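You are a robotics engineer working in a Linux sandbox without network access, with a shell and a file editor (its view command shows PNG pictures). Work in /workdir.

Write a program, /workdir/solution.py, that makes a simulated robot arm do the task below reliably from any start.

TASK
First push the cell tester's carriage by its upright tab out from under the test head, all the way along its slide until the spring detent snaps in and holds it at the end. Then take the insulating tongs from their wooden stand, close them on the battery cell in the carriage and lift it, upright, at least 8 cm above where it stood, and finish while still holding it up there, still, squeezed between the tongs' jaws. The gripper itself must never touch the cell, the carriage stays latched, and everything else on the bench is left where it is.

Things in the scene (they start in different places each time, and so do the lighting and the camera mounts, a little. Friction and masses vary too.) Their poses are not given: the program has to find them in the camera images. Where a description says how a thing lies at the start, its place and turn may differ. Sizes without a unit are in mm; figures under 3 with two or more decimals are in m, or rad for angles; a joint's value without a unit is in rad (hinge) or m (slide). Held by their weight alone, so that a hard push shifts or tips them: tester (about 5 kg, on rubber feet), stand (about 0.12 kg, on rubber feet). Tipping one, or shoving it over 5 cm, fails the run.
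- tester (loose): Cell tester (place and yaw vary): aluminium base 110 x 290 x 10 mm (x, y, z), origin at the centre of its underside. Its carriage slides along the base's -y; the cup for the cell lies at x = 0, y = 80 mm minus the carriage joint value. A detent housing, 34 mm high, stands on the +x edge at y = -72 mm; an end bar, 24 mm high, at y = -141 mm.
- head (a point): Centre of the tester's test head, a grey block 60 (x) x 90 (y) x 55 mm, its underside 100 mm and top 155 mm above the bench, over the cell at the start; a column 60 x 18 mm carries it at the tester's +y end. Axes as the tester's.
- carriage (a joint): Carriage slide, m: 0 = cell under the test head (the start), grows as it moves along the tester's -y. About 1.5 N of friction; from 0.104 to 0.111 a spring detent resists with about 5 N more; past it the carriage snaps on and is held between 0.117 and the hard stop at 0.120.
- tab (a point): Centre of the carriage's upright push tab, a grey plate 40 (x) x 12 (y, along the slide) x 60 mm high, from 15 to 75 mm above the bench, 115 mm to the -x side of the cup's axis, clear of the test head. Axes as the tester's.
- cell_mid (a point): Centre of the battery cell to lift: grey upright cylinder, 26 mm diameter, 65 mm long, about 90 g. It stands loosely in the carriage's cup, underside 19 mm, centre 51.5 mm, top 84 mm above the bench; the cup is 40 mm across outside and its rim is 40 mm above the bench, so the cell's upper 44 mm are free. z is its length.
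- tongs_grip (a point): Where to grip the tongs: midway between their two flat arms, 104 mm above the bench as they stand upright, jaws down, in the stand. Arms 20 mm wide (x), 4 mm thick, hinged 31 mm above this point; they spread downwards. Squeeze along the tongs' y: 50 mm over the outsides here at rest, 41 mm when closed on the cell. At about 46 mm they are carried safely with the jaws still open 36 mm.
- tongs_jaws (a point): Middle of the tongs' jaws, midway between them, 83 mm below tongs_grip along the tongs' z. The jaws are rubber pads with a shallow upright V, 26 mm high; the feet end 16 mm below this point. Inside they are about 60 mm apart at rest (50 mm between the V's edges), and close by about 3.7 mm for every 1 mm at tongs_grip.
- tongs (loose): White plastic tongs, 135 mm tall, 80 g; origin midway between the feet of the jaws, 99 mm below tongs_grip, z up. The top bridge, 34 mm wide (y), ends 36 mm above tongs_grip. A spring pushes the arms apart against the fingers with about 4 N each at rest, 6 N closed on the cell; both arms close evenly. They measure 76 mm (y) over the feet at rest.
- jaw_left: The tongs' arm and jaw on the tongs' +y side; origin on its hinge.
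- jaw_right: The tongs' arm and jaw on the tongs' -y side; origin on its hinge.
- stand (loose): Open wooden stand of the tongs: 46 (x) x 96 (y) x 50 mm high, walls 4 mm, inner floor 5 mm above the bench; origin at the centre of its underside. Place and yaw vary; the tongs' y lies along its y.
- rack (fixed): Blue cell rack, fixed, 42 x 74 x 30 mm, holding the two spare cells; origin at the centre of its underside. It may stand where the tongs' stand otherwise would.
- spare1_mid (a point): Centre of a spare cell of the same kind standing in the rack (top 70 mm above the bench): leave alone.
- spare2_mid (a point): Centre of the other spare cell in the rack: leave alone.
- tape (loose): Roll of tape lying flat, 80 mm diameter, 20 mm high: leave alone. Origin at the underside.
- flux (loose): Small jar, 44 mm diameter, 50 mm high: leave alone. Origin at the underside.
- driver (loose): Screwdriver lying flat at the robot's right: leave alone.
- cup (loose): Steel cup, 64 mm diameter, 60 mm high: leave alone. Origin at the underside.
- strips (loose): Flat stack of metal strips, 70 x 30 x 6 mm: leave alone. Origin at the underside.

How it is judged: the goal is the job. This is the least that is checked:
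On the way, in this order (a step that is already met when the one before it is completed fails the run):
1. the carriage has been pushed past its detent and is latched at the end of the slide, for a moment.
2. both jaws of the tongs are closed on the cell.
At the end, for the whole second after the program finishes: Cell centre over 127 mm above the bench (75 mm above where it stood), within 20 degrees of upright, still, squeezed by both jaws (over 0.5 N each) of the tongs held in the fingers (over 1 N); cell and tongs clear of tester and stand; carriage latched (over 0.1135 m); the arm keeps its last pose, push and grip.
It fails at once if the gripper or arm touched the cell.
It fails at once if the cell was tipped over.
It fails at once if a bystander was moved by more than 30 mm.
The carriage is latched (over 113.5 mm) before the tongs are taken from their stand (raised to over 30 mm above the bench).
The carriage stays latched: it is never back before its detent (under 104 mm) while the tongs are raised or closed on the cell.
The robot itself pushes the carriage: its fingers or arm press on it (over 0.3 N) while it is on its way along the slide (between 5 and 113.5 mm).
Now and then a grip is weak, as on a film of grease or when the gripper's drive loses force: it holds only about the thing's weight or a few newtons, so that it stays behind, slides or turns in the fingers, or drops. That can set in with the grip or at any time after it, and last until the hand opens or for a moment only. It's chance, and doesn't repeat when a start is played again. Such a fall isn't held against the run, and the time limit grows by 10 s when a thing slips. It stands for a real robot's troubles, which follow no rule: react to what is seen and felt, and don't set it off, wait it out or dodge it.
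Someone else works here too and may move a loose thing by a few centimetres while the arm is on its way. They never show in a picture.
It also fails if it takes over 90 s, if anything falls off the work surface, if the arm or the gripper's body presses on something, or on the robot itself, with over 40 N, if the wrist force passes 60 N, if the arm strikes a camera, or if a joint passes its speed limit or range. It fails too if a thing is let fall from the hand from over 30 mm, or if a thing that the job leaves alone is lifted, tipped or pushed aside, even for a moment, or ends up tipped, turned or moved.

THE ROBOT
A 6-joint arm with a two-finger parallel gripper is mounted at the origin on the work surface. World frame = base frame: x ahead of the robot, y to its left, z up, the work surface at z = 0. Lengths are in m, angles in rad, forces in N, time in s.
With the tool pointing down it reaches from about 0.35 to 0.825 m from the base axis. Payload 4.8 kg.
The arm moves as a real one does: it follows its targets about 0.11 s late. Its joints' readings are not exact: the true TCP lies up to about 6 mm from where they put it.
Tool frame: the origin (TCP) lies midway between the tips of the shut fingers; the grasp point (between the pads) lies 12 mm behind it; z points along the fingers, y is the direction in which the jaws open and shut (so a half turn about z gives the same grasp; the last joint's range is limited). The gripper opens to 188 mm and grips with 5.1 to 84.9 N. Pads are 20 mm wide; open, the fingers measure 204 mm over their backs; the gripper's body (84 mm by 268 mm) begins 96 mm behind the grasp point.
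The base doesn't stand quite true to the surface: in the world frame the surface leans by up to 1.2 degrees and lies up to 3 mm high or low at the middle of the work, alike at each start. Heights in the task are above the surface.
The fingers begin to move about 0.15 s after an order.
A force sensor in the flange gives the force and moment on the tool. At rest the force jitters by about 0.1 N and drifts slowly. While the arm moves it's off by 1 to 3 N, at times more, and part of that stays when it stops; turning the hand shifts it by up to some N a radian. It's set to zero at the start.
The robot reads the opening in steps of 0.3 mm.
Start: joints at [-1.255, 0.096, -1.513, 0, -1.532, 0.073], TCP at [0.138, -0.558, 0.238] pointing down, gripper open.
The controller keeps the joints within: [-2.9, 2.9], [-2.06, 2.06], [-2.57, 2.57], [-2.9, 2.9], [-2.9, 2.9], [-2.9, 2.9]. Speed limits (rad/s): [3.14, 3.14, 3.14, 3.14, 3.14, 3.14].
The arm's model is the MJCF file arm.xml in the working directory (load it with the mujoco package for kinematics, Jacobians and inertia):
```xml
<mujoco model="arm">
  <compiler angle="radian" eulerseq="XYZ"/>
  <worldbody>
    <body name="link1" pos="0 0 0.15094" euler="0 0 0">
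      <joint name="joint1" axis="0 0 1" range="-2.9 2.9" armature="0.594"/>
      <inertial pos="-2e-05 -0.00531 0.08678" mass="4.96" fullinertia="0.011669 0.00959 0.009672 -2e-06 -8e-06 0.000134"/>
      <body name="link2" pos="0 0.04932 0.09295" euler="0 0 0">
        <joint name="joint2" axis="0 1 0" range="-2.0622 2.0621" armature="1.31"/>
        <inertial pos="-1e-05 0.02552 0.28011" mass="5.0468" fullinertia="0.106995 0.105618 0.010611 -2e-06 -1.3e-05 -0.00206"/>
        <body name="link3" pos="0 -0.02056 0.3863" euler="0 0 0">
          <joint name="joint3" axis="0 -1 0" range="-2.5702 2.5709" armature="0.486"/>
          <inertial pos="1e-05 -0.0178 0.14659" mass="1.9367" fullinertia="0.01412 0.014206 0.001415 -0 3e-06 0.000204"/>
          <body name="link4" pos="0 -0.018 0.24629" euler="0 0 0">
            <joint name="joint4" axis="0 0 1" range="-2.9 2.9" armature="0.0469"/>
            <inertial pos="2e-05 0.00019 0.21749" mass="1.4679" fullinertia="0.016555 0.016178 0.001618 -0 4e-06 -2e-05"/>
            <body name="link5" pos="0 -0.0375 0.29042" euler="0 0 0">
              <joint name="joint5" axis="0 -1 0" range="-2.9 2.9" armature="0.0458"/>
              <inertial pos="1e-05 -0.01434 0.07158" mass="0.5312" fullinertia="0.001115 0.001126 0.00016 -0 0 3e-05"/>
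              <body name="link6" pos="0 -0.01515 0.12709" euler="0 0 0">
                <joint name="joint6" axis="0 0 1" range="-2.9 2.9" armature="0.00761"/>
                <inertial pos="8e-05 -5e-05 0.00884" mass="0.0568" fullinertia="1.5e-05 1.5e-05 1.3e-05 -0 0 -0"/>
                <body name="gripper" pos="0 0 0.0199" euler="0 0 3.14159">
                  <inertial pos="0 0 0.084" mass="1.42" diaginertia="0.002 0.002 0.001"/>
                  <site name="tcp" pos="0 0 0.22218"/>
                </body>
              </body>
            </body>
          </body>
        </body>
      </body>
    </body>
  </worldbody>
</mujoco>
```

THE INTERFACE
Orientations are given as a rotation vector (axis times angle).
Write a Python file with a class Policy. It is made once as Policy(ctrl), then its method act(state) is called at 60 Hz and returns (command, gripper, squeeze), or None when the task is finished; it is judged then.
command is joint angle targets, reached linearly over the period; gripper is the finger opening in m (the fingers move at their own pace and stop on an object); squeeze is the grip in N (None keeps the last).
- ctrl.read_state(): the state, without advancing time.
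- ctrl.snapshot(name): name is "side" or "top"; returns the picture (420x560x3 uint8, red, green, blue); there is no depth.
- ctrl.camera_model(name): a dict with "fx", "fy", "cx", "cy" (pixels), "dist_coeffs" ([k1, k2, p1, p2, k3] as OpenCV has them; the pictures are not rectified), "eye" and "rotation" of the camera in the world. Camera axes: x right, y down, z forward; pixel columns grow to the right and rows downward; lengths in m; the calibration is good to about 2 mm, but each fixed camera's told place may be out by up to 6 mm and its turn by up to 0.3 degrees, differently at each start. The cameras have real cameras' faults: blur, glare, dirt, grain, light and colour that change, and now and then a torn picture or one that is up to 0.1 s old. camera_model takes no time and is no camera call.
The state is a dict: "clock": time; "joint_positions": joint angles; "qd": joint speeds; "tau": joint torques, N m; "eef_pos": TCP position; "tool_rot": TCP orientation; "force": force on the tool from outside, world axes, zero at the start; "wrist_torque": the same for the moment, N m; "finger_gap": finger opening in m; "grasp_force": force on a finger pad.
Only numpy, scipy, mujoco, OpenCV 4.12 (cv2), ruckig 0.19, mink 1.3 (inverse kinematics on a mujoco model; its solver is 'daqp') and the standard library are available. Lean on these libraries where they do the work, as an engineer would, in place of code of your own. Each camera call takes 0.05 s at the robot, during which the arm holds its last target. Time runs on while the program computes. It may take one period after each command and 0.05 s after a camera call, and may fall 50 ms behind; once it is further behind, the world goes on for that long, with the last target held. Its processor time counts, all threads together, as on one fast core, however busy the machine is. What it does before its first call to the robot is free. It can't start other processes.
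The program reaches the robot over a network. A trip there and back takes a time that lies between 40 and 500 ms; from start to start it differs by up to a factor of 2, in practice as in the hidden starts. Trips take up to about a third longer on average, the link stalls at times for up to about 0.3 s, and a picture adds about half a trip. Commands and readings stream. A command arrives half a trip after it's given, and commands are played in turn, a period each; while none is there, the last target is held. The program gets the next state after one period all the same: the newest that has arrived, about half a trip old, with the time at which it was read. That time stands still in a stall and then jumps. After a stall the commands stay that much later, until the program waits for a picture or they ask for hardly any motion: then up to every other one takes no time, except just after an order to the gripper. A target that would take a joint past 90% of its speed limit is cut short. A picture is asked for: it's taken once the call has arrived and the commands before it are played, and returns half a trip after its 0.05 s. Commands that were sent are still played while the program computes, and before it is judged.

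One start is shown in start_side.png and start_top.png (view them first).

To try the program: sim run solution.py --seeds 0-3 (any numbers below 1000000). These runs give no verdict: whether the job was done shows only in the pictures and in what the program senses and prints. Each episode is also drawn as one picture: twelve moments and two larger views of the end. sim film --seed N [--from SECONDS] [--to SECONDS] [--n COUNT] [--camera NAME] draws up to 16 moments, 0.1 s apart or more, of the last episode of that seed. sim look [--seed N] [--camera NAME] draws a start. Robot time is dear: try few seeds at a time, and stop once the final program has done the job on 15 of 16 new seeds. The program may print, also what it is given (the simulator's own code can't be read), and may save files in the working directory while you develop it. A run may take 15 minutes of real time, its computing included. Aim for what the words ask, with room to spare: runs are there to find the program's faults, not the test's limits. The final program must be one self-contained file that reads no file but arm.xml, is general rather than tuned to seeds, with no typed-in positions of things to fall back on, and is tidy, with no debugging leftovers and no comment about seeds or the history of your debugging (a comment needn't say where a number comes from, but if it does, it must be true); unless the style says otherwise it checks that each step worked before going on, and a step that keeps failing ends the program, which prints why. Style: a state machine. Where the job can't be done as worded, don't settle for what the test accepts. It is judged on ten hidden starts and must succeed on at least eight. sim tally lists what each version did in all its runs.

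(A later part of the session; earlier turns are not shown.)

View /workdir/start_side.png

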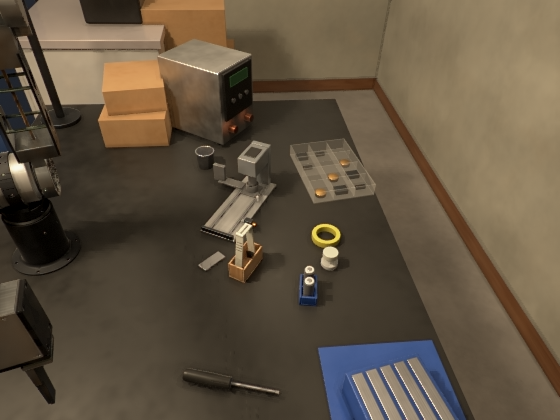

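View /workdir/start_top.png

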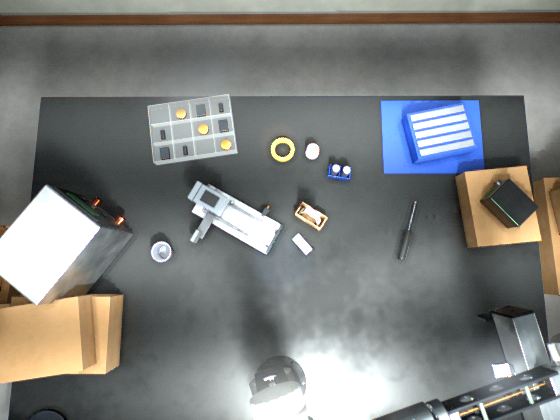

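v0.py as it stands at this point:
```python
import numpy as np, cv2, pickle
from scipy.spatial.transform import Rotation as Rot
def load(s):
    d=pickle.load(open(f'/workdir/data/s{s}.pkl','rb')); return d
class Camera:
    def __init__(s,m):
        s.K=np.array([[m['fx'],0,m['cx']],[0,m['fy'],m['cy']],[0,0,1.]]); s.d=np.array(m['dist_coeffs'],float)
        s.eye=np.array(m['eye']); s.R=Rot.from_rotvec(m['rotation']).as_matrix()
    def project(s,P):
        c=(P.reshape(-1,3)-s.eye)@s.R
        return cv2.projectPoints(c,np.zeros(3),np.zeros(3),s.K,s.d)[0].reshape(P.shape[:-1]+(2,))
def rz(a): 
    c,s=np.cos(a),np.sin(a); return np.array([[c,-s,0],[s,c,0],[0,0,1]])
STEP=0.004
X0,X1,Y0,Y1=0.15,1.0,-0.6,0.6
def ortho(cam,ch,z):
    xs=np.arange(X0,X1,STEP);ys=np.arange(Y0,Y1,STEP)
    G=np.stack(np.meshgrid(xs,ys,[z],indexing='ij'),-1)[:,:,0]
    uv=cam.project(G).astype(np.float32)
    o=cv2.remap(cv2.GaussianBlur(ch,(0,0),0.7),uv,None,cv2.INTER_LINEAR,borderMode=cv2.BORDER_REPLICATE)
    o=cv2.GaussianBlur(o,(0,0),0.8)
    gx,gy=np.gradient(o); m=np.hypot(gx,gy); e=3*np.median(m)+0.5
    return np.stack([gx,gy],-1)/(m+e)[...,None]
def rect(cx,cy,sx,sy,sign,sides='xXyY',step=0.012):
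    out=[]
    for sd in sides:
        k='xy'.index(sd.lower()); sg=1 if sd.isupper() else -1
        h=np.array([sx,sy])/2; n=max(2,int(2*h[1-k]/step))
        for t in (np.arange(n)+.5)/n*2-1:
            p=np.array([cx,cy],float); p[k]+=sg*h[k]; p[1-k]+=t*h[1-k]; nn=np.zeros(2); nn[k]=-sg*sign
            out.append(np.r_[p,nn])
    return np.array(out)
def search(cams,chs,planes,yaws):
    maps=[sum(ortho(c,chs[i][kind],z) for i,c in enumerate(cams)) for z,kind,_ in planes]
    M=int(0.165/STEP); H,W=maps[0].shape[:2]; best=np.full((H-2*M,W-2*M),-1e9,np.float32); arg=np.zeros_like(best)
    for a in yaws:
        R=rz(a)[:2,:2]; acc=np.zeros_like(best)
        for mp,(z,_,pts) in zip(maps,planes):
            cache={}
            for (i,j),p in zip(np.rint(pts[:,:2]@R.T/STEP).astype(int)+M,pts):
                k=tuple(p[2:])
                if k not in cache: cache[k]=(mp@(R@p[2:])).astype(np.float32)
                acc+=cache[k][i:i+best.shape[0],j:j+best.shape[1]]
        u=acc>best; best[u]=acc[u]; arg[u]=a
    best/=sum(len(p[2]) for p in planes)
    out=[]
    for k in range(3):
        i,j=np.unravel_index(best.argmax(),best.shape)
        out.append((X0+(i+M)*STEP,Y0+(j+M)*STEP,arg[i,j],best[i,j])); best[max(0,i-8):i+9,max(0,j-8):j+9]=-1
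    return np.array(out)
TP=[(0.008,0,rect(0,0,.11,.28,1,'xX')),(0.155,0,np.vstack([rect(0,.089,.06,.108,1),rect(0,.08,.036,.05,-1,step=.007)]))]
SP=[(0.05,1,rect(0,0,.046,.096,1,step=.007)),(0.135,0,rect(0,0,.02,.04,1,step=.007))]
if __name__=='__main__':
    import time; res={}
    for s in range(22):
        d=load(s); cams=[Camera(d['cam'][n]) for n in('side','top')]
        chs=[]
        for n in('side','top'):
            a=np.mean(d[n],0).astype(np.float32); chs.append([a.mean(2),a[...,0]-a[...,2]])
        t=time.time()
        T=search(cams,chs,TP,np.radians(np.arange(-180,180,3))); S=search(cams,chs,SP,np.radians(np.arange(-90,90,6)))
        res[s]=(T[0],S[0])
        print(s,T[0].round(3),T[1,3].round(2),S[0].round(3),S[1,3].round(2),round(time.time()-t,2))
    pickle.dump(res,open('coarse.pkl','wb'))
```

```bash
cd /workdir; cat > solution.py <<'E'
"""Latch the cell tester's carriage, take the tongs and lift the cell with them.

Things are found by comparing simple solid models with the camera pictures. Touching the
carriage's tab ties the side camera to the arm, and gives the cell's place to the arm directly.
Lengths are in m, except in the solid models, which are in mm.
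"""
from collections import Counter, namedtuple

import cv2
import mink
import mujoco
import numpy as np
import ruckig
from scipy.spatial.transform import Rotation

DT = 1 / 60
MM = 1e-3

# The bench in the arm's frame: its height at BENCH_MIDDLE and its slopes along x and y.
BENCH_MIDDLE = np.array([0.55, 0.0])
BENCH_HEIGHT = -0.001
BENCH_SLOPE = np.array([-0.008, -0.018])

# Tester, in its own frame.
CUP_Y = 0.080           # cup and tab with the carriage at 0
TAB_X = -0.115
TAB_WIDTH = 0.040
TAB_THICKNESS = 0.012
SLIDE_END = 0.120
LATCHED = 0.114

# Tongs, in their own frame.
GRIP_Z = 0.099
JAWS_Z = 0.016
STAND_FLOOR = 0.005
GRASP_POINT = 0.012     # behind the TCP

# Heights above the bench.
TRAVEL_Z = 0.20         # TCP, hand empty
PUSH_Z = 0.062          # TCP at the tab
ABOVE_TAB_Z = 0.095
CARRY_Z = 0.105         # tongs' feet on the way
CLAMP_Z = 0.064         # jaws' middle on the cell
LIFT = 0.100

# Finger openings and forces.
STRADDLE_GAP = 0.084
PUSH_GAP = 0.036
REACH_GAP = 0.120
CARRY_GAP = 0.047
ON_CELL_GAP = (0.0395, 0.0445)
SQUEEZE = 35.0

MAX_TRIES = 4


# ---------------------------------------------------------------- solid models

def turn(axis, angle):
    return Rotation.from_euler(axis, angle).as_matrix()


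def on_bench(x, y, yaw):
    """Rotation and origin of a thing that stands on the bench."""
    lean = Rotation.from_rotvec([BENCH_SLOPE[1], -BENCH_SLOPE[0], 0]).as_matrix()
    z = BENCH_HEIGHT + BENCH_SLOPE @ (np.array([x, y]) - BENCH_MIDDLE)
    return lean @ turn("z", yaw), np.array([x, y, z])


def wrap_half_turn(angle, near=0.0):
    return near + (angle - near + np.pi / 2) % np.pi - np.pi / 2


Face = namedtuple("Face", "corners normal colour layer")


def prism(outline, z, colour, layer, rot=np.eye(3), at=(0, 0, 0)):
    """Faces (top, bottom, sides) of a convex prism. Higher layers are drawn over lower ones."""
    low, high = (np.c_[outline, np.full(len(outline), h)] for h in z)
    polygons = [high, low[::-1]]
    polygons += [np.array([low[i - 1], low[i], high[i], high[i - 1]]) for i in range(len(low))]
    faces = []
    for polygon in polygons:
        c = (polygon @ rot.T + at) * MM
        normal = np.cross(c[1] - c[0], c[2] - c[1])
        normal /= np.linalg.norm(normal)
        faces.append(Face(c, normal, np.ones(3) * colour * (0.65 + 0.35 * normal[2]), layer))
    return faces


def box(x, y, z, colour, layer, **placing):
    (x0, x1), (y0, y1) = sorted(x), sorted(y)
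    return prism([(x0, y0), (x1, y0), (x1, y1), (x0, y1)], z, colour, layer, **placing)


def cylinder(radius, z, colour, layer):
    a = np.arange(10) * np.pi / 5
    return prism(np.c_[np.cos(a), np.sin(a)] * radius * 1.025, z, colour, layer)


class Shape:
    def __init__(self, faces):
        self.corners = np.vstack([f.corners for f in faces])
        self.counts = np.array([len(f.corners) for f in faces])
        self.centres = np.array([f.corners.mean(0) for f in faces])
        self.normals = np.array([f.normal for f in faces])
        self.colours = np.array([f.colour for f in faces])
        self.layers = np.array([f.layer for f in faces])


WOOD = (0.9, 0.65, 0.4)
TESTER = Shape(
    box((-55, 55), (-145, 145), (0, 10), 0.9, 0)                # base
    + box((-33, -27), (-138, 125), (10, 14), 0.7, 1)[:1]        # rails
    + box((27, 33), (-138, 125), (10, 14), 0.7, 1)[:1]
    + box((-50, 50), (-144, -138), (10, 24), 0.1, 2)            # end bar
    + box((53, 75), (-80, -64), (10, 34), 0.2, 2)               # detent housing
    + box((-25, 35), (125, 143), (10, 100), 0.7, 2)             # column
    + box((-25, 35), (35, 143), (100, 155), 0.8, 4)             # head
    + box((-13, 23), (55, 105), (155, 155.5), 0.3, 4.02)[:1])   # its dark panel
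CARRIAGE = Shape(
    box((-35, 35), (-32, 32), (14, 19), 0.7, 1.5)               # plate
    + box((-115, -35), (-15, 15), (15, 21), 0.7, 2)             # outrigger
    + box((-135, -95), (-6, 6), (15, 75), 0.75, 4)              # tab
    + cylinder(20, (19, 40), 0.7, 3))                           # cup
CELL = Shape(cylinder(13, (40, 84), 0.7, 3.5))
STAND = Shape(
    box((-19, 19), (-44, 44), (0, 5), WOOD, 0)[:1]
    + [f._replace(normal=-f.normal) for f in box((-19, 19), (-44, 44), (5, 50), WOOD, 1)[2:]]
    + box((-23, 23), (-48, 48), (0, 50), WOOD, 3)[2:]
    + [box((19 * s, 23 * s), (-48, 48), (0, 50), WOOD, 3)[0] for s in (-1, 1)]
    + [box((-19, 19), (44 * s, 48 * s), (0, 50), WOOD, 3)[0] for s in (-1, 1)])
HAND = Shape(
    box((-26, 26), (-130, 130), (123, 218), 0.6, 9)
    + box((-15, 15), (-130, 130), (108, 123), 0.2, 8)[2:]
    + cylinder(25, (218, 340), 0.25, 10))
FINGER = Shape(box((-10.5, 10.5), (-4, 4), (0, 108), 0.3, 4)[2:])
REST_SPREAD = 0.129


def tongs_shape(spread, low_layer):
    """The tongs with each arm `spread` rad out of the upright."""
    faces = box((-10.5, 10.5), (-23, 23), (127, 134), 1.0, 4)
    for s in (-1, 1):
        hinge = dict(rot=turn("x", s * spread), at=(0, s * 19, 130))
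        faces += box((-10, 10), (-2, 2), (-85, 0), 1.0, 4, **hinge)[2:]
        faces += box((-10, 10), (-2, 2), (-130, -85), 1.0, low_layer, **hinge)[2:]
        faces += box((-13, 13), (-2 * s, -9 * s), (-127, -101), 0.08, low_layer, **hinge)
    return Shape(faces)


TONGS_AT_REST = tongs_shape(REST_SPREAD, 2)


def tester_parts(pose):
    """pose: x, y, yaw, carriage."""
    rot, origin = on_bench(*pose[:3])
    cup = origin + rot[:, 1] * (CUP_Y - pose[3])
    return [(TESTER, rot, origin), (CARRIAGE, rot, cup), (CELL, rot, cup)]


def stand_parts(pose):
    """pose: x, y, yaw, and if the tongs are in it their x, y, yaw and pitch in the stand."""
    rot, origin = on_bench(*pose[:3])
    if len(pose) == 3:
        return [(STAND, rot, origin)]
    feet = origin + rot @ [pose[3], pose[4], STAND_FLOOR]
    return [(STAND, rot, origin), (TONGS_AT_REST, rot @ turn("ZY", pose[5:7]), feet)]


def hand_frame(state):
    """The tool's frame turned over, so that z points up as the things' z does."""
    rot = Rotation.from_rotvec(state["tool_rot"]).as_matrix()
    return rot @ np.diag([1.0, -1.0, -1.0]), np.array(state["eef_pos"])


def hand_parts(state):
    rot, tcp = hand_frame(state)
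    out = rot[:, 1] * (state["finger_gap"] / 2 + 0.004)
    return [(FINGER, rot, tcp + out), (FINGER, rot, tcp - out), (HAND, rot, tcp)]


def tongs_in_hand(seat):
    """Rotation and origin of the tongs in the hand's frame. seat: x, slide down, pitch."""
    rot = turn("y", seat[2])
    return rot, np.array([seat[0], 0, GRASP_POINT - seat[1]]) - rot[:, 2] * GRIP_Z


# ---------------------------------------------------------------- vision

class Camera:
    def __init__(self, model):
        self.matrix = np.array([[model["fx"], 0, model["cx"]],
                                [0, model["fy"], model["cy"]], [0, 0, 1.0]])
        self.distortion = np.array(model["dist_coeffs"], float)
        self.eye = np.array(model["eye"], float)
        self.rot = Rotation.from_rotvec(model["rotation"]).as_matrix()
        self.shift = np.zeros(2)    # pixels; takes up the error of the mount

    def project(self, points):
        local = (points.reshape(-1, 3) - self.eye) @ self.rot
        pixels = cv2.projectPoints(local, np.zeros(3), np.zeros(3), self.matrix, self.distortion)
        return pixels[0].reshape(points.shape[:-1] + (2,)) + self.shift


def blur(image, sigma):
    return cv2.GaussianBlur(image, (0, 0), sigma)


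def band_pass(image, sigma):
    return blur(image, sigma) - blur(image, sigma + 2.5)


def outline(x, y, step, bright=1, axes=(0, 1)):
    """Points round a rectangle, each with the direction in which it gets brighter there."""
    rows = []
    for k in axes:
        across, along = ((x, y), (y, x))[k]
        for edge, inward in zip(across, (1, -1)):
            for t in np.arange(along[0] + step / 2, along[1], step):
                rows.append((edge * MM, t * MM, inward * bright, 0) if k == 0
                            else (t * MM, edge * MM, 0, inward * bright))
    return np.array(rows)


# Level outlines for the coarse search: height, colour mix, points.
GREY, WARM = np.float32([1, 1, 1]) / 3, np.float32([1, 0, -1])
TESTER_OUTLINES = [
    (0.008, GREY, outline((-55, 55), (-140, 140), 12, axes=(0,))),
    (0.024, GREY, outline((-48, 48), (-138, 0), 8, axes=(1,))[:12]),
    (0.155, GREY, np.vstack([outline((-25, 35), (35, 143), 12),
                             outline((-13, 23), (55, 105), 7, bright=-1)]))]
STAND_OUTLINES = [
    (0.003, WARM, outline((-23, 23), (-48, 48), 9)),
    (0.050, WARM, outline((-23, 23), (-48, 48), 7)),
    (0.138, GREY, outline((-10, 10), (-22, 22), 7))]


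def search(views, outlines, low, high, yaws):
    """The few places (x, y, yaw) between the corners low and high where the outlines fit best."""
    step = 0.004
    rim = int(max(np.linalg.norm(o[2][:, :2], axis=1).max() for o in outlines) / step) + 2
    xs, ys = (np.arange(a - rim * step, b + rim * step, step) for a, b in zip(low, high))
    grid = np.stack(np.meshgrid(xs, ys, indexing="ij"), -1)
    ground = BENCH_HEIGHT + (grid - BENCH_MIDDLE) @ BENCH_SLOPE
    slopes = []
    for height, mix, _ in outlines:
        total = 0
        for camera, image in views:
            pixels = camera.project(np.dstack([grid, ground + height])).astype(np.float32)
            level = cv2.remap(blur(image @ mix, 0.7), pixels, None, cv2.INTER_LINEAR,
                              borderMode=cv2.BORDER_REPLICATE)
            gradient = np.dstack(np.gradient(blur(level, 0.8)))
            size = np.linalg.norm(gradient, axis=2, keepdims=True)
            total = total + gradient / (size + 3 * np.median(size) + 0.5)
        slopes.append(total)

    rows, cols = len(xs) - 2 * rim, len(ys) - 2 * rim
    scores = np.zeros((len(yaws), rows, cols), np.float32)
    for score, yaw in zip(scores, yaws):
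        rot = turn("z", yaw)[:2, :2]
        for slope, (_, _, points) in zip(slopes, outlines):
            along = {n: slope @ np.float32(rot @ n) for n in set(map(tuple, points[:, 2:]))}
            cells = np.rint(points[:, :2] @ rot.T / step).astype(int) + rim
            for (i, j), normal in zip(cells, points[:, 2:]):
                score += along[tuple(normal)][i:i + rows, j:j + cols]

    best, found = scores.max(0), []
    floor = 0.8 * best.max()
    while len(found) < 3 and (not found or best.max() > floor):
        i, j = np.unravel_index(best.argmax(), best.shape)
        found.append(np.r_[grid[i + rim, j + rim], yaws[scores[:, i, j].argmax()]])
        best[max(i - 3, 0):i + 4, max(j - 3, 0):j + 5] = -np.inf
    return found


class Sketch:
    """The faces of some placed shapes as a camera sees them, in a window round the subject."""
    FINE = 4    # samples per pixel and direction

    def __init__(self, camera, subject, others, image_shape):
        self.camera, self.others = camera, others
        parts = subject + others
        rays = np.vstack([s.centres @ r.T + t for s, r, t in parts]) - camera.eye
        facing = (rays * np.vstack([s.normals @ r.T for s, r, _ in parts])).sum(1) < 0
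        depth = np.hypot(*rays[:, :2].T) - np.concatenate([p[0].layers for p in parts])
        ends = np.cumsum(np.r_[0, np.concatenate([p[0].counts for p in parts])])

        self.pixels = self.project(subject)
        own = self.pixels[:sum(len(p[0].corners) for p in subject)]
        limit = np.array(image_shape[1::-1])
        self.low = np.clip(own.min(0) - 7, 0, limit - 16).astype(int)
        self.high = np.clip(own.max(0) + 8, self.low + 16, limit).astype(int)
        self.size = tuple(self.high - self.low)

        def in_window(i):
            face = self.pixels[ends[i]:ends[i + 1]]
            return (face.max(0) > self.low).all() and (face.min(0) < self.high).all()

        order = np.array([i for i in np.argsort(-depth) if facing[i] and in_window(i)], int)
        self.spans = [slice(ends[i], ends[i + 1]) for i in order]
        self.is_subject = np.r_[False, ends[order] < len(own)]
        colours = np.vstack([p[0].colours for p in parts])[order]
        self.colours = np.vstack([[0.3] * 3, colours]).astype(np.float32)   # bench first

    def project(self, subject):
        parts = subject + self.others
        return self.camera.project(np.vstack([s.corners @ r.T + t for s, r, t in parts]))

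    def labels(self, pixels):
        labels = np.zeros((self.size[1] * self.FINE, self.size[0] * self.FINE), np.uint8)
        fixed = np.rint(((pixels - self.low + 0.5) * self.FINE - 0.5) * 16).astype(np.int32)
        for label, span in enumerate(self.spans, 1):
            cv2.fillConvexPoly(labels, fixed[span], label, cv2.LINE_8, 4)
        return labels

    def shares(self, pixels):
        """For each pixel, the share of it that each face covers."""
        (w, h), n, fine = self.size, len(self.colours), self.FINE
        cell = (np.arange(h * fine) // fine * w)[:, None] + np.arange(w * fine) // fine
        counts = np.bincount((cell * n + self.labels(pixels)).ravel(), minlength=w * h * n)
        return counts.astype(np.float32).reshape(h, w, n) / fine ** 2

    def paint(self, pixels, colours):
        fine = colours.take(self.labels(pixels), 0)
        return cv2.resize(fine, self.size, interpolation=cv2.INTER_AREA)

    def crop(self, image):
        return image[self.low[1]:self.high[1], self.low[0]:self.high[0]]


def compare(sketch, image, shift, nudged, scale):
    """Colour a sketch to match a picture.

    Returns the normal equations for the pose and the picture's shift, and the share of the
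    picture's detail round the subject that the sketch explains.
    """
    pixels, sigma, count = sketch.pixels + shift, np.hypot(scale, 0.6), len(nudged) + 2
    shares = sketch.shares(pixels)
    subject = (shares[..., sketch.is_subject].sum(2) > 0.1).astype(np.uint8)
    near = cv2.dilate(subject, np.ones((7, 7))) > 0
    if near.sum() < 50:
        return np.zeros((count, count)), np.zeros(count), 0.0
    basis = band_pass(shares, sigma)[near]
    seen = band_pass(sketch.crop(image), scale)[near]

    plain = basis @ sketch.colours
    usual = sketch.colours * max((plain * seen).sum() / (plain * plain).sum(), 10)
    ridge = np.eye(len(usual)) * (0.08 if scale < 1.8 else 0.3)
    weight = np.ones(len(seen), np.float32)
    for _ in range(2):
        weighted = basis.T * weight
        tint = np.linalg.solve(weighted @ basis + ridge, weighted @ (seen - basis @ usual))
        colours = (usual + tint).astype(np.float32)
        residual = seen - basis @ colours
        error = (residual ** 2).sum(1)
        noise = 2 * np.median(error) + 1
        weight = 1 / (1 + error / (2 * noise))

    columns = []
    for parts, nudge in nudged:
        flow = (sketch.project(parts) - sketch.pixels) / nudge
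        h = 0.5 / max(np.abs(flow).max(), 1e-6)
        change = sketch.paint(pixels + h * flow, colours) - sketch.paint(pixels - h * flow, colours)
        columns.append(band_pass(change, sigma)[near] / (2 * h))
    painted = band_pass(shares @ colours, sigma)
    columns += [-np.gradient(painted, axis=axis)[near] for axis in (1, 0)]
    jacobian = np.reshape(columns, (count, -1))
    weighted = jacobian * np.repeat(weight, 3) / (noise * (6 * sigma ** 2 + 2))
    explained = 1 - error.sum() / ((seen ** 2).sum() + 1e-6)
    return weighted @ jacobian.T, weighted @ residual.ravel(), explained


Fit = namedtuple("Fit", "pose shifts score")
FROM_AFAR = (2, 2, 1.5, 1.5, 1, 1, 0.6, 0.6, 0.6, 0.6)
FROM_NEAR = (1.5, 1, 0.6, 0.6, 0.6)


def fit(views, parts_at, guess, spread, others=(), shift_spread=0.02, scales=FROM_AFAR):
    """Refine a pose by Gauss-Newton, going from blurred to sharp pictures."""
    n = len(guess)
    start = np.r_[guess, np.zeros(2 * len(views))]
    prior = np.r_[spread, [shift_spread] * 2 * len(views)] ** -2.0
    x = start.copy()
    for scale in scales:
        subject = parts_at(x[:n])
        nudged = [(parts_at(x[:n] + 1e-4 * e), 1e-4) for e in np.eye(n)]
        hessian, gradient, scores = np.diag(prior), prior * (start - x), []
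        for k, (camera, image) in enumerate(views):
            index = np.r_[:n, n + 2 * k, n + 2 * k + 1]
            sketch = Sketch(camera, subject, list(others), image.shape)
            a, b, score = compare(sketch, image, x[index[n:]], nudged, scale)
            hessian[np.ix_(index, index)] += a
            gradient[index] += b
            scores.append(score)
        x += 1.25 * np.linalg.solve(hessian, gradient)
    return Fit(x[:n], x[n:].reshape(-1, 2), float(np.mean(scores)))


def best(fits):
    return max(fits, key=lambda f: f.score)


TESTER_SPREAD = (0.02, 0.02, 0.1, 0.01)
STAND_SPREAD = (0.02, 0.02, 0.2)
CENTRED = (0.001, 0.001, 0.01, 0.005)   # tongs that nothing has disturbed
ASTRAY = (0.006, 0.008, 0.15, 0.15)
SEARCH_AREA = ((0.3, -0.5), (0.85, 0.5))
MIN_SCORE = 0.25


def survey(views):
    """Find the tester and the stand anywhere in reach, and bring the cameras into agreement."""
    places = search(views, TESTER_OUTLINES, *SEARCH_AREA, np.radians(np.arange(-180, 180, 3)))
    tester = best(fit(views, tester_parts, np.r_[p, 0], (0.02, 0.02, 0.1, 0.0005), shift_spread=2)
                  for p in places)
    if tester.score > MIN_SCORE:
        for (camera, _), shift in zip(views, tester.shifts):
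            camera.shift += shift
    places = search(views, STAND_OUTLINES, *SEARCH_AREA, np.radians(np.arange(-90, 90, 6)))
    stand = best(fit(views, stand_parts, np.r_[p, 0, 0, 0, 0], STAND_SPREAD + CENTRED,
                     shift_spread=0.7) for p in places)
    return tester, stand


def find_again(view, parts_at, outlines, pose, spread, others):
    """Find a thing where it was, or within some centimetres of there."""
    fits = [fit([view], parts_at, pose, spread, others, scales=FROM_NEAR)]
    yaws = pose[2] + np.radians(np.arange(-30, 31, 3))
    for place in search([view], outlines, pose[:2] - 0.07, pose[:2] + 0.07, yaws):
        if np.linalg.norm(place[:2] - pose[:2]) < 0.006 and abs(place[2] - pose[2]) < 0.15:
            break
        fits.append(fit([view], parts_at, np.r_[place, pose[3:]], spread, others))
    return best(fits)


def find_seat(view, state, seat, others, slides=(0.0,)):
    """How the tongs sit between the fingers."""
    rot, tcp = hand_frame(state)
    *fingers, hand = hand_parts(state)
    shape = tongs_shape(np.clip((state["finger_gap"] - 0.042) / 0.086, -0.09, REST_SPREAD), 4)

    def parts_at(p):
        turned, feet = tongs_in_hand(p)
        return [(shape, rot @ turned, tcp + rot @ feet)] + fingers

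    return best(fit([view], parts_at, seat + [0, slide, 0], (0.003, 0.006, 0.06),
                    [hand] + others, shift_spread=0.7) for slide in slides)


# ---------------------------------------------------------------- the arm

class Setback(Exception):
    """A step did not work; carry on at the state named."""

    def __init__(self, why, resume):
        super().__init__(why)
        self.resume = resume


class Failure(Exception):
    """The job can't go on."""


def hand_rotation(pose):
    return on_bench(0, 0, pose[3])[0] @ turn("y", pose[4])


class Arm:
    """Moves of the hand, as generators that yield once a period.

    A pose is the TCP's x, y, z and the hand's yaw and pitch, upright on the bench at pitch 0.
    """

    def __init__(self):
        self.config = mink.Configuration(mujoco.MjModel.from_xml_path("arm.xml"))
        self.task = mink.FrameTask("tcp", "site", position_cost=1.0, orientation_cost=1.0)
        self.limits = [mink.ConfigurationLimit(self.config.model, min_distance_from_limits=0.03)]
        self.state = self.pose = self.joints = self.gap = None
        self.squeeze = 15.0

    def sense(self, state):
        self.state = state
        if self.pose is None:
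            rot, tcp = hand_frame(state)
            self.pose = np.r_[tcp, np.arctan2(rot[1, 0], rot[0, 0]), 0]
            self.joints, self.gap = np.array(state["joint_positions"]), state["finger_gap"]
            self.config.update(self.joints)

    def aim(self, pose):
        tool = mink.SO3.from_matrix(hand_rotation(pose) @ np.diag([1.0, -1.0, -1.0]))
        self.task.set_target(mink.SE3.from_rotation_and_translation(tool, pose[:3]))
        for _ in range(2):
            step = mink.solve_ik(self.config, [self.task], 1.0, "daqp", 1e-6, limits=self.limits)
            self.config.integrate_inplace(step, 1.0)
        if np.linalg.norm(self.task.compute_error(self.config)) > 0.003:
            raise Failure(f"the hand can't reach {np.round(pose, 3)}")
        self.pose, self.joints = np.array(pose), self.config.q

    def move(self, pose, speed=0.35, gap=None, stop=None):
        """Go straight to a pose. Brakes and returns False as soon as stop() is true."""
        accel = min(1.0, 6 * speed)
        goal = ruckig.InputParameter(6)
        goal.current_position = np.r_[self.pose, self.gap]
        goal.target_position = np.r_[pose, self.gap if gap is None else gap]
        goal.max_velocity = [speed] * 3 + [1.6, 0.6, 0.12]
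        goal.max_acceleration = [accel] * 3 + [4.0, 2.0, 1.0]
        goal.max_jerk = [8 * accel] * 3 + [30.0, 15.0, 10.0]
        goal.synchronization = ruckig.Synchronization.Phase
        planner, step = ruckig.Ruckig(6, DT), ruckig.OutputParameter(6)
        result, free = ruckig.Result.Working, True
        while result == ruckig.Result.Working:
            if free and stop and stop():
                free = False
                goal.control_interface = ruckig.ControlInterface.Velocity
                goal.max_acceleration = [1.5] * 3 + [6.0, 3.0, 2.0]
                goal.max_jerk = [40.0] * 6
            result = planner.update(goal, step)
            step.pass_to_input(goal)
            self.aim(np.array(step.new_position[:5]))
            self.gap = step.new_position[5]
            yield
        return free

    def rise(self, height, speed=0.35, **options):
        """Go straight up until the TCP is at least this high above the bench."""
        rot, foot = on_bench(*self.pose[:3])
        up = max(height - (self.pose[2] - foot[2]), 0)
        return (yield from self.move(self.pose + np.r_[rot[:, 2] * up, 0, 0], speed, **options))

    def wait(self, seconds):
        for _ in range(round(seconds / DT)):
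            yield

    def steady(self, reading, tolerance, least, most=2.0):
        """Wait until a reading has stood for 0.1 s, and at least `least` s, by the robot's clock."""
        start = since = self.state["clock"]
        value = reading()
        while self.state["clock"] < start + most:
            yield
            now = self.state["clock"]
            if np.linalg.norm(reading() - value) > tolerance:
                value, since = reading(), now
            if now > max(since + 0.1, start + least):
                return

    def settle(self):
        yield from self.steady(lambda: self.state["eef_pos"], 0.0003, 0.3)

    def set_fingers(self, gap, speed=0.12):
        """Open or close the fingers and wait until they stand, there or on something."""
        for self.gap in np.linspace(self.gap, gap, int(abs(gap - self.gap) / speed / DT) + 2):
            yield
        yield from self.steady(lambda: self.state["finger_gap"], 0.0004, 0.55)

    def bump(self, limit):
        """A test for whether the force on the hand has changed from what it is now."""
        before = np.array(self.state["force"])
        return lambda: np.linalg.norm(self.state["force"] - before) > limit


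# ---------------------------------------------------------------- the job

class Policy:
    """A state machine. Each state is a generator that returns the name of the next one."""

    def __init__(self, ctrl):
        self.ctrl = ctrl
        self.arm = Arm()
        self.cameras = {name: Camera(ctrl.camera_model(name)) for name in ("side", "top")}
        self.tester = None      # x, y, yaw, carriage
        self.stand = None       # x, y, yaw, and the tongs' x, y, yaw, pitch in it
        self.tongs_spread = CENTRED
        self.seat = np.zeros(3)
        self.felt_stop = None
        self.setbacks = Counter()
        self.current = "look_around"
        self.machine = self.run()

    def act(self, state):
        self.arm.sense(state)
        try:
            next(self.machine)
        except StopIteration:
            return None
        return self.arm.joints, self.arm.gap, self.arm.squeeze

    def run(self):
        try:
            while self.current != "done":
                try:
                    self.current = yield from getattr(self, self.current)()
                except Setback as setback:
                    self.say(setback)
                    self.setbacks[self.current] += 1
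                    if self.setbacks[self.current] >= MAX_TRIES:
                        raise Failure(f"tried {MAX_TRIES} times: {setback}") from None
                    self.current = setback.resume
            self.say("the cell is held up in the tongs")
        except Failure as failure:
            self.say(f"giving up: {failure}")

    def say(self, text):
        print(f"{self.arm.state['clock']:5.1f} s, {self.current}: {text}")

    # ------------------------------------------------------------ seeing

    def view(self, name="side", count=1):
        pictures = [self.ctrl.snapshot(name) for _ in range(count)]
        self.arm.sense(self.ctrl.read_state())
        return self.cameras[name], np.median(pictures, 0).astype(np.float32)

    def relocate(self, name, parts_at, outlines, pose, spread, others=()):
        """Look until a picture agrees with the last estimate. Returns pose, and if it moved."""
        first = pose
        for _ in range(5):
            view = self.view()
            found = find_again(view, parts_at, outlines, pose, spread,
                               hand_parts(self.arm.state) + list(others))
            yield
            if found.score < MIN_SCORE:
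                continue
            agrees, pose = not self.differs(pose, found.pose), found.pose
            if agrees:
                moved = self.differs(first, pose)
                if moved:
                    self.say(f"the {name} has moved by {np.round(pose - first, 3)[:3]}")
                return pose, moved
        raise Setback(f"can't see the {name} clearly", self.current)

    @staticmethod
    def differs(a, b):
        return np.linalg.norm(a[:2] - b[:2]) > 0.004 or abs(a[2] - b[2]) > 0.06

    def check_tester(self, others=()):
        """Update the carriage, and the tester's place if it has moved. Returns if it has."""
        pose, moved = yield from self.relocate("tester", tester_parts, TESTER_OUTLINES,
                                               self.tester, TESTER_SPREAD, others)
        self.tester = pose if moved else np.r_[self.tester[:3], pose[3]]
        return moved

    def check_stand(self):
        self.stand, moved = yield from self.relocate(
            "stand", stand_parts, STAND_OUTLINES, self.stand, STAND_SPREAD + self.tongs_spread,
            tester_parts(self.tester))
        return moved

    def check_seat(self, slides=(0.0,)):
        others = tester_parts(self.tester) + stand_parts(self.stand[:3])
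        view = self.view()
        return find_seat(view, self.arm.state, self.seat, others, slides)

    # ------------------------------------------------------------ places

    def at_tester(self, x, y, z):
        rot, origin = on_bench(*self.tester[:3])
        return origin + rot @ [x, y, z]

    def tcp_at_tester(self):
        rot, origin = on_bench(*self.tester[:3])
        return rot.T @ (self.arm.state["eef_pos"] - origin)

    def along_slide(self):
        return wrap_half_turn(self.tester[2])

    def across_slide(self):
        return wrap_half_turn(self.tester[2] + np.pi / 2, near=np.arctan2(*self.tester[1::-1]))

    def at_tab(self, z, yaw):
        return np.r_[self.at_tester(TAB_X, CUP_Y - self.tester[3], z), yaw, 0]

    def at_tongs(self, above=0.0):
        _, rot, feet = stand_parts(self.stand)[1]
        yaw = self.stand[2] + self.stand[5]
        hand_yaw = wrap_half_turn(yaw)
        pitch = self.stand[6] * np.cos(hand_yaw - yaw)
        return np.r_[feet + rot[:, 2] * (GRIP_Z - GRASP_POINT + above), hand_yaw, pitch]

    def holding(self, feet, yaw):
        """The hand's pose that has the tongs upright with their feet at a point."""
        pose = np.r_[feet, yaw, -self.seat[2]]
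        pose[:3] -= hand_rotation(pose) @ tongs_in_hand(self.seat)[1]
        return pose

    def at_cell(self, feet_z):
        return self.holding(self.at_tester(0, CUP_Y - SLIDE_END, feet_z), self.across_slide())

    def grip_changed(self):
        """A test for whether the tongs have moved in the fingers: their spring then feels different."""
        force, gap = self.arm.state["grasp_force"], self.arm.state["finger_gap"]
        return lambda: (abs(self.arm.state["grasp_force"] - force) > 0.3 * force
                        or abs(self.arm.state["finger_gap"] - gap) > 0.001)

    # ------------------------------------------------------------ states: the carriage

    def look_around(self):
        tester, stand = survey([self.view("side", 3), self.view("top", 3)])
        yield
        if min(tester.score, stand.score) < MIN_SCORE:
            raise Setback("can't find the tester and the tongs' stand", "look_around")
        self.tester, self.stand = tester.pose, stand.pose
        return "swing_round"

    def swing_round(self):
        """Come round the base by way of a point that keeps the hand's distance from it."""
        here, there = self.arm.pose, self.at_tab(TRAVEL_Z, self.along_slide())
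        via = (here + there) / 2
        via[:2] *= np.linalg.norm(there[:2]) / np.linalg.norm(via[:2])
        via[2] = max(here[2], there[2])
        yield from self.arm.move(via, 0.45, gap=STRADDLE_GAP)
        return "reach_tab"

    def reach_tab(self):
        arm = self.arm
        yield from arm.rise(TRAVEL_Z)
        yield from arm.move(self.at_tab(TRAVEL_Z, self.along_slide()), 0.45, gap=STRADDLE_GAP)
        for z in (TRAVEL_Z, ABOVE_TAB_Z):
            yield from arm.move(self.at_tab(z, self.along_slide()), 0.2)
            yield from arm.settle()
            if (yield from self.check_tester()):
                raise Setback("the tab is no longer under the hand", "reach_tab")
        if not (yield from arm.move(self.at_tab(PUSH_Z, self.along_slide()), 0.04, stop=arm.bump(7))):
            raise Setback("the fingers came down on something", "reach_tab")
        return "push_carriage"

    def push_carriage(self):
        """The tab stands between the fingers; the rear one pushes it to short of the detent."""
        arm, start = self.arm, self.tester[3]
        self.tester[3] = max(0.082, start + 0.012)
        lead = PUSH_GAP / 2 - TAB_THICKNESS / 2
        goal = np.r_[self.at_tester(TAB_X, CUP_Y - self.tester[3] - lead, PUSH_Z), arm.pose[3:]]
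        free = yield from arm.move(goal, 0.05, gap=PUSH_GAP, stop=arm.bump(12))
        yield from arm.settle()
        if (yield from self.check_tester()):
            return (yield from self.let_go_of_tab("the tester moved during the push"))
        if self.tester[3] < 0.06:
            why = "the carriage did not follow" if free else "the carriage is jammed"
            return (yield from self.let_go_of_tab(why))
        return "latch_carriage"

    def latch_carriage(self):
        """Push through the detent and lean on the hard stop, which shows where that is."""
        arm = self.arm
        forward = np.r_[-on_bench(*self.tester[:3])[0][:, 1], 0, 0]
        travel = SLIDE_END - self.tester[3] + 0.002
        for _ in range(5):
            yield from arm.move(arm.pose + forward * travel, 0.02, stop=arm.bump(25))
            yield from arm.settle()
            if arm.state["grasp_force"] > 2.0:
                break
            travel = 0.003
        else:
            return (yield from self.let_go_of_tab("the carriage's hard stop was not felt"))
        side = np.sign(self.tcp_at_tester()[1] - (CUP_Y - SLIDE_END)) * 0 + 1
        self.felt_stop = self.tcp_at_tester()[1] + side * (arm.state["finger_gap"] - TAB_THICKNESS) / 2
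        yield from arm.move(arm.pose - forward * 0.012, 0.05)
        self.tester[3] = SLIDE_END
        yield from arm.rise(ABOVE_TAB_Z, 0.15, gap=STRADDLE_GAP)
        return "feel_tab"

    def let_go_of_tab(self, why):
        yield from self.arm.set_fingers(STRADDLE_GAP)
        raise Setback(why, "reach_tab")

    def feel_tab(self):
        """Close the fingers across the tab, then shift the camera's world onto the arm's."""
        arm, yaw = self.arm, self.across_slide()
        above, beside = (np.r_[self.at_tester(TAB_X, self.felt_stop, z), yaw, 0]
                         for z in (ABOVE_TAB_Z, PUSH_Z))
        yield from arm.move(above)
        yield from arm.settle()
        if (yield from self.check_tester()):
            raise Setback("the tester moved after the push", "reach_tab")
        if self.tester[3] < LATCHED:
            raise Setback("the carriage has not latched", "reach_tab")
        if not (yield from arm.move(beside, 0.04, stop=arm.bump(7))):
            raise Setback("the fingers came down on something", "reach_tab")

        force, arm.squeeze = np.array(arm.state["force"]), 8.0
        yield from arm.set_fingers(TAB_WIDTH - 0.006, 0.08)
        slack = max(arm.state["finger_gap"] - TAB_WIDTH, 0)
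        pushed = np.sign((arm.state["force"] - force) @ on_bench(*self.tester[:3])[0][:, 0])
        felt = self.at_tester(self.tcp_at_tester()[0] + pushed * slack / 2, self.felt_stop, PUSH_Z)
        offset = np.r_[(felt - self.at_tester(TAB_X, CUP_Y - SLIDE_END, PUSH_Z))[:2], 0]
        touched = arm.state["grasp_force"] > 2.0
        yield from arm.set_fingers(STRADDLE_GAP - 0.01)
        if not touched or np.linalg.norm(offset) > 0.025:
            raise Setback("the tab was not felt where it was seen", "reach_tab")
        self.cameras["side"].eye += offset
        self.tester[:2] += offset[:2]
        self.stand[:2] += offset[:2]
        return "reach_tongs"

    # ------------------------------------------------------------ states: the tongs

    def reach_tongs(self):
        arm = self.arm
        yield from arm.rise(TRAVEL_Z)
        yield from arm.move(self.at_tongs(0.10), gap=REACH_GAP)
        for above, speed in ((0.065, 0.2), (0.0, 0.07)):
            free = yield from arm.move(self.at_tongs(above), speed, stop=arm.bump(7))
            if not free:
                self.tongs_spread = ASTRAY
                raise Setback("the fingers came down on something", "reach_tongs")
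            yield from arm.settle()
            if (yield from self.check_stand()):
                raise Setback("the tongs are no longer under the hand", "reach_tongs")
        return "grip_tongs"

    def grip_tongs(self):
        arm = self.arm
        self.tongs_spread, self.seat, arm.squeeze = ASTRAY, np.zeros(3), SQUEEZE
        yield from arm.move(self.at_tongs(), gap=0.064)
        yield from arm.set_fingers(CARRY_GAP, 0.025)
        if arm.state["grasp_force"] < 2.0 or arm.state["finger_gap"] > CARRY_GAP + 0.002:
            yield from arm.set_fingers(REACH_GAP)
            raise Setback("the fingers did not close on the tongs' spring", "reach_tongs")
        return "draw_tongs"

    def draw_tongs(self):
        arm = self.arm
        clear = self.at_tongs(CARRY_Z - STAND_FLOOR)
        yield from arm.move(clear, 0.12, stop=lambda: arm.state["grasp_force"] < 1.5)
        yield from arm.settle()
        if arm.state["grasp_force"] < 1.5:
            raise Setback("the tongs stayed behind", "recover_tongs")
        found = self.check_seat()
        self.seat = found.pose
        return "carry_tongs"

    def carry_tongs(self):
        arm = self.arm
        slipped = self.grip_changed()
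        yield from arm.move(self.at_cell(CARRY_Z), 0.25, stop=slipped)
        yield from arm.settle()
        if slipped():
            raise Setback("the tongs slipped on the way", "recover_tongs")
        found = self.check_seat()
        if (yield from self.check_tester()):
            raise Setback("the cell is no longer under the tongs", "carry_tongs")
        return "clamp_cell"

    def recover_tongs(self):
        yield from self.arm.wait(1.0)
        self.check_seat((0, 0.01, 0.02))
        raise Failure("no recovery yet")

    # ------------------------------------------------------------ states: the cell

    def clamp_cell(self):
        arm = self.arm
        slipped, bumped = self.grip_changed(), arm.bump(5)
        free = yield from arm.move(self.at_cell(CLAMP_Z - JAWS_Z), 0.04,
                                   stop=lambda: slipped() or bumped())
        yield from arm.settle()
        if not free or slipped():
            raise Setback("the tongs met something on the way down", "recover_tongs")
        yield from arm.set_fingers(0.03, 0.02)
        if not self.on_cell():
            raise Setback("the jaws did not close on the cell", "recover_tongs")
        return "lift_cell"

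    def on_cell(self):
        state = self.arm.state
        return (ON_CELL_GAP[0] < state["finger_gap"] < ON_CELL_GAP[1]
                and state["grasp_force"] > 0.6 * SQUEEZE)

    def lift_cell(self):
        arm = self.arm
        yield from arm.move(self.at_cell(CLAMP_Z - JAWS_Z + LIFT), 0.07,
                            stop=lambda: not self.on_cell())
        yield from arm.settle()
        found = self.check_seat()
        yield
        if not self.on_cell():
            raise Setback("the cell slipped", "recover_tongs")
        return "done"
E
python - <<'E'
t=open('/workdir/solution.py').read()
t=t.replace("""        side = np.sign(self.tcp_at_tester()[1] - (CUP_Y - SLIDE_END)) * 0 + 1
        self.felt_stop = self.tcp_at_tester()[1] + side * (arm""","""        self.felt_stop = self.tcp_at_tester()[1] + (arm""")
open('/workdir/solution.py','w').write(t)
E
cat > devtail.py <<'E'

# ---- development logging
import pickle, hashlib, copy
_P=Policy
_fa=find_again; _fs=find_seat; _sv=survey
LOG=dict(log=[],pics=[],calls=[]); ME=[]
def _r(a): return ' '.join('%.1f'%(v*1e3) for v in a)
def find_again(view,parts_at,outlines,pose,spread,others):
    f=_fa(view,parts_at,outlines,pose,spread,others); me=ME[0]
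    me.say(f'  [{parts_at.__name__}] d={_r(f.pose[:3]-pose[:3])} | {_r(f.pose[3:])} s={f.score:.2f}'); return f
def find_seat(*a,**k):
    f=_fs(*a,**k); ME[0].say(f'  [seat] {_r(f.pose)} shift {f.shifts.round(1)} s={f.score:.2f} F={ME[0].arm.state["grasp_force"]:.1f} gap={ME[0].arm.state["finger_gap"]*1e3:.1f}'); return f
def survey(v):
    t,s=_sv(v); ME[0].say(f'  tester {_r(t.pose)} {t.score:.2f} {t.shifts.round(1).ravel()} stand {_r(s.pose)} {s.score:.2f}'); return t,s
class Policy(_P):
    def __init__(s,c):
        super().__init__(c); ME.append(s); s.last=None; s.eye0=s.cameras['side'].eye.copy()
        s.key=hashlib.md5(c.camera_model('side')['eye'].tobytes()).hexdigest()[:8]; print('KEY',s.key)
        LOG['cam']={n:c.camera_model(n) for n in s.cameras}; s.n=0
    def view(s,name='side',count=1):
        v=super().view(name,count)
        LOG['pics'].append(dict(name=name,img=v[1].astype(np.uint8),st=s.arm.state,tag=s.current,eye=v[0].eye.copy(),shift=v[0].shift.copy(),tester=copy.copy(s.tester),stand=copy.copy(s.stand),seat=s.seat.copy())); return v
    def dump(s):
        with open(f'/workdir/data/r_{s.key}.pkl','wb') as f: pickle.dump(LOG,f)
    def act(s,st):
        r=super().act(st)
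        if s.current!=s.last:
            if s.last=='feel_tab': s.say('  offset '+_r(s.cameras['side'].eye-s.eye0))
            if s.last=='latch_carriage': s.say('  peak push %.1f, at stop %.1f'%(2*max(l['grasp_force'] for l in LOG['log'][-300:]),2*max(l['grasp_force'] for l in LOG['log'][-70:])))
            s.last=s.current
            if s.current in('reach_tongs','carry_tongs','recover_tongs'): s.dump()
        LOG['log'].append(dict(st,tag=s.current,cmd=s.arm.pose.copy(),gap=s.arm.gap))
        if r is None: s.dump()
        return r
E
cat > go.sh <<'E'
#!/bin/bash
cd /workdir; cat solution.py devtail.py $2 > dev.py
sim run dev.py --seeds $1 > /tmp/o 2>&1; cat /tmp/o >> all.log; grep -v KEY /tmp/o
python - <<'P'
import re,os,time
t=open('/tmp/o').read()
for s,k in re.findall(r'seed (\d+): (?:ran|stop).*?KEY (\w+)',t,re.S):
    if os.path.exists(f'data/r_{k}.pkl'):
        if os.path.exists(f'data/run{s}.pkl'): os.rename(f'data/run{s}.pkl',f'data/run{s}_{int(time.time())}.pkl')
        os.rename(f'data/r_{k}.pkl',f'data/run{s}.pkl')
P
E
chmod +x go.sh
cat > t_survey.py <<'E'
from solution import *
import pickle,time
from multiprocessing import Pool
cv2.setNumThreads(1); np.set_printoptions(suppress=True,precision=3,linewidth=200)
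def job(s):
    d=pickle.load(open(f'data/s{s}.pkl','rb')); V=[(Camera(d['cam'][n]),d[n][0].astype(np.float32)) for n in('side','top')]
    t=time.time(); T,S=survey(V); t=time.time()-t
    v=(V[0][0],d['side'][1].astype(np.float32)); rng=np.random.default_rng(s); o=f'{s} {T.pose} {T.score:.2f} {S.pose[:3]} {S.score:.2f} t={t:.1f}'
    for m in (0,1):
      for f,pa,ol,sp in((T,tester_parts,TESTER_OUTLINES,TESTER_SPREAD),(S,stand_parts,STAND_OUTLINES,STAND_SPREAD+CENTRED)):
        p=f.pose.copy(); p[:3]+=m*rng.uniform(-1,1,3)*[.04,.04,.3]; t=time.time()
        g=find_again(v,pa,ol,p,sp,[]); o+=f' | {((g.pose-f.pose)[:4]*1e3).round(1)} {g.score:.2f} {time.time()-t:.2f}'
    return o
with Pool(4) as P: print('\n'.join(P.map(job,range(22))))
E
export OMP_NUM_THREADS=1 OPENBLAS_NUM_THREADS=1; python t_survey.py
```

```text
0 [ 0.532  0.202 -0.518  0.   ] 0.80 [ 0.497 -0.122  0.623] 0.84 t=1.7 | [-0.1 -0.2  1.7 -0.5] 0.79 0.49 | [-0.4  0.4  1.5 -0.3] 0.79 0.12 | [-0.1 -0.2  2.  -0.5] 0.79 0.52 | [-0.4  0.4  3.  -0.3] 0.79 0.28
1 [0.512 0.21  0.651 0.001] 0.75 [ 0.527 -0.165  0.469] 0.81 t=1.8 | [-0.3 -0.2 -4.7  0.2] 0.69 0.20 | [ 1.4 -1.   2.4 -0.7] 0.78 0.59 | [-0.2 -0.3 -4.4  0.1] 0.69 0.55 | [ 1.4 -1.   1.6 -0.8] 0.78 0.60
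2 [ 0.502  0.136 -0.512  0.   ] 0.76 [ 0.532 -0.159  0.184] 0.78 t=1.9 | [-0.  -0.   3.  -0.1] 0.78 0.18 | [ 0.3  2.  -2.5  0.4] 0.74 0.52 | [-0. -0.  3. -0.] 0.78 0.51 | [ 0.2  1.9 -3.4  0.6] 0.74 0.52
3 [0.615 0.065 0.251 0.001] 0.78 [ 0.595 -0.238 -0.416] 0.85 t=1.7 | [-0.1  0.2 -4.2  0.4] 0.74 0.22 | [ 1.2 -0.2  0.6 -0.4] 0.88 0.12 | [-0.1  0.3 -4.3  0.5] 0.74 0.65 | [ 1.2 -0.1 -0.1 -0.4] 0.88 0.28
4 [ 0.562  0.098 -0.449  0.   ] 0.78 [ 0.412 -0.133  0.128] 0.79 t=1.7 | [0.5 0.6 4.2 1.5] 0.70 0.51 | [-2.6 -1.9  3.   0.1] 0.84 0.09 | [0.5 0.7 4.  1.7] 0.70 0.50 | [-2.7 -1.9  1.4  0.3] 0.84 0.26
5 [0.543 0.218 0.116 0.   ] 0.73 [ 0.515 -0.29   0.533] 0.76 t=1.7 | [0.  0.4 3.1 0.6] 0.78 0.18 | [-0.6  1.8  1.4 -0.6] 0.69 0.12 | [0.  0.4 3.  0.6] 0.77 0.46 | [-0.6  1.8  1.2 -0.6] 0.69 0.59
6 [ 0.49   0.061 -0.193  0.001] 0.78 [ 0.674 -0.195  0.048] 0.84 t=2.2 | [-0.1  0.4 -0.3  0.3] 0.78 0.17 | [-1.  0.  4. -1.] 0.89 0.53 | [-0.1  0.5  0.   0.3] 0.78 0.48 | [-1.2  0.   3.4 -0.7] 0.89 0.54
7 [0.566 0.278 0.075 0.   ] 0.82 [ 0.471 -0.11  -0.127] 0.87 t=1.4 | [-0.1 -0.3 -3.6 -0.2] 0.82 0.17 | [ 0.7  1.8 -0.7  1.2] 0.87 0.09 | [-0.1 -0.1 -3.8  0. ] 0.82 0.44 | [1.1 1.8 0.9 1. ] 0.88 0.35
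8 [0.609 0.073 0.11  0.   ] 0.88 [ 0.555 -0.266 -0.302] 0.86 t=1.7 | [-0.1 -0.1  0.6 -0.2] 0.88 0.17 | [-1.3 -0.7 -0.1  0.2] 0.88 0.32 | [-0.1  0.1  0.2  0.2] 0.87 0.49 | [-1.5 -0.8  2.6  0.2] 0.88 0.50
9 [ 0.544  0.16  -0.027  0.   ] 0.67 [ 0.623 -0.325 -0.333] 0.74 t=1.6 | [0.1 0.5 3.3 0.1] 0.80 0.18 | [ 2.   0.6 -4.8 -0. ] 0.86 0.11 | [0.1 0.7 3.7 0.2] 0.80 0.46 | [ 2.3  0.5 -2.5 -0.1] 0.87 0.48
10 [ 0.559  0.185 -0.428  0.   ] 0.82 [ 0.672 -0.109  0.77 ] 0.85 t=1.6 | [ 0.2 -0.   3.4  0.1] 0.76 0.46 | [ 0.3 -0.7  4.5 -0.8] 0.88 0.09 | [ 0.2 -0.   3.3  0.2] 0.76 0.40 | [ 0.3 -0.7  5.  -1. ] 0.88 0.24
11 [ 0.453  0.214 -0.141  0.   ] 0.67 [ 0.539 -0.097 -0.008] 0.84 t=1.4 | [-0.2  0.4 -0.9  1.7] 0.75 0.44 | [-3.  -0.7 -4.  -0.1] 0.87 0.48 | [-0.1  0.6 -0.9  2. ] 0.74 0.44 | [-3.  -0.7 -4.1 -0.1] 0.87 0.46
12 [ 0.576  0.17  -0.095  0.   ] 0.81 [ 0.634 -0.152 -0.517] 0.80 t=1.9 | [0.2 0.7 2.7 0.1] 0.84 0.16 | [ 1.4 -1.7 -2.5  0.2] 0.90 0.49 | [ 0.2  0.8  2.8 -0. ] 0.84 0.45 | [ 1.3 -2.4 -2.1  0.2] 0.91 0.50
13 [ 0.526  0.176 -0.152  0.   ] 0.74 [ 0.532 -0.096 -0.081] 0.65 t=1.4 | [-0.1  0.2 -0.3  0.1] 0.75 0.44 | [ 0.7  0.2 -2.   0.2] 0.46 0.08 | [-0.1  0.2 -0.4  0.1] 0.75 0.45 | [ 0.7 -0.5 -0.7  0.2] 0.46 0.33
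14 [0.524 0.224 0.219 0.   ] 0.77 [ 0.493 -0.275 -0.264] 0.87 t=1.5 | [-0.  -0.1 -1.3 -0.6] 0.75 0.20 | [ 1.5 -3.9 -3.5  0.4] 0.89 0.48 | [-0.  -0.1 -1.6 -1.2] 0.75 0.44 | [ 1.4 -3.9 -2.3  0.4] 0.88 0.49
15 [ 0.536  0.103 -0.485 -0.   ] 0.70 [ 0.433 -0.104  0.713] 0.74 t=1.6 | [-0.1 -0.1 -1.7 -0.7] 0.59 0.20 | [-1.2  1.2 -2.8 -0.9] 0.88 0.58 | [-0.2 -0.2 -2.1 -0.9] 0.59 0.52 | [ 15.  -18.  -24.5   0.2] 0.34 0.66
16 [ 0.56   0.088 -0.031 -0.   ] 0.81 [ 0.588 -0.197 -0.129] 0.79 t=1.8 | [ 0.1  0.2  2.6 -0.2] 0.76 0.19 | [ 4.1 -1.3  2.7  0.7] 0.85 0.54 | [ 0.1  0.4  2.8 -0.5] 0.76 0.51 | [ 4.1 -1.3  2.8  0.7] 0.85 0.54
17 [ 0.505  0.027 -0.571  0.001] 0.81 [ 0.633 -0.213 -0.181] 0.84 t=1.7 | [-0.1 -0.  -0.4 -0.1] 0.77 0.23 | [-1.7  0.4  1.7 -0.3] 0.85 0.09 | [-0.  -0.  -0.1 -0.1] 0.77 0.57 | [-1.8  0.4  2.3 -0.3] 0.85 0.23
18 [ 0.543  0.113 -0.46   0.001] 0.69 [ 0.507 -0.281 -0.184] 0.79 t=2.3 | [-0.2 -0.4  0.4 -0.9] 0.73 0.20 | [ 1.8 -1.  -0.8  0.1] 0.88 0.39 | [-0.3 -0.4  1.1 -2.6] 0.74 0.50 | [ 1.8 -1.  -1.4  0.1] 0.88 0.39
19 [ 0.514  0.065 -0.352  0.   ] 0.85 [ 0.543 -0.319  0.541] 0.75 t=1.9 | [ 0.1 -0.1 -0.1  0.4] 0.84 0.18 | [ 0.5  1.3 -7.6 -0.6] 0.87 0.58 | [ 0.1 -0.1 -0.   0.4] 0.84 0.52 | [ -13.9   17.2 -474.7    0.4] 0.18 0.61
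20 [0.54  0.104 0.297 0.   ] 0.85 [ 0.435 -0.313 -0.293] 0.82 t=2.5 | [-0.1  0.2  0.4  0.9] 0.82 0.22 | [-2.1 -0.9  5.7  0.4] 0.78 0.63 | [-0.1  0.4  0.9  1.1] 0.81 0.56 | [-2.1 -0.9  4.6  0.3] 0.78 0.63
21 [ 0.508  0.176 -0.353  0.   ] 0.71 [ 0.473 -0.057  0.115] 0.76 t=1.5 | [-0.1 -0.2 -0.7 -0.4] 0.61 0.19 | [-0.4 -2.6 -2.6 -0.5] 0.71 0.40 | [-0.1 -0.  -1.2 -0.3] 0.61 0.49 | [-0.5 -2.6 -2.8 -0.5] 0.71 0.25
```

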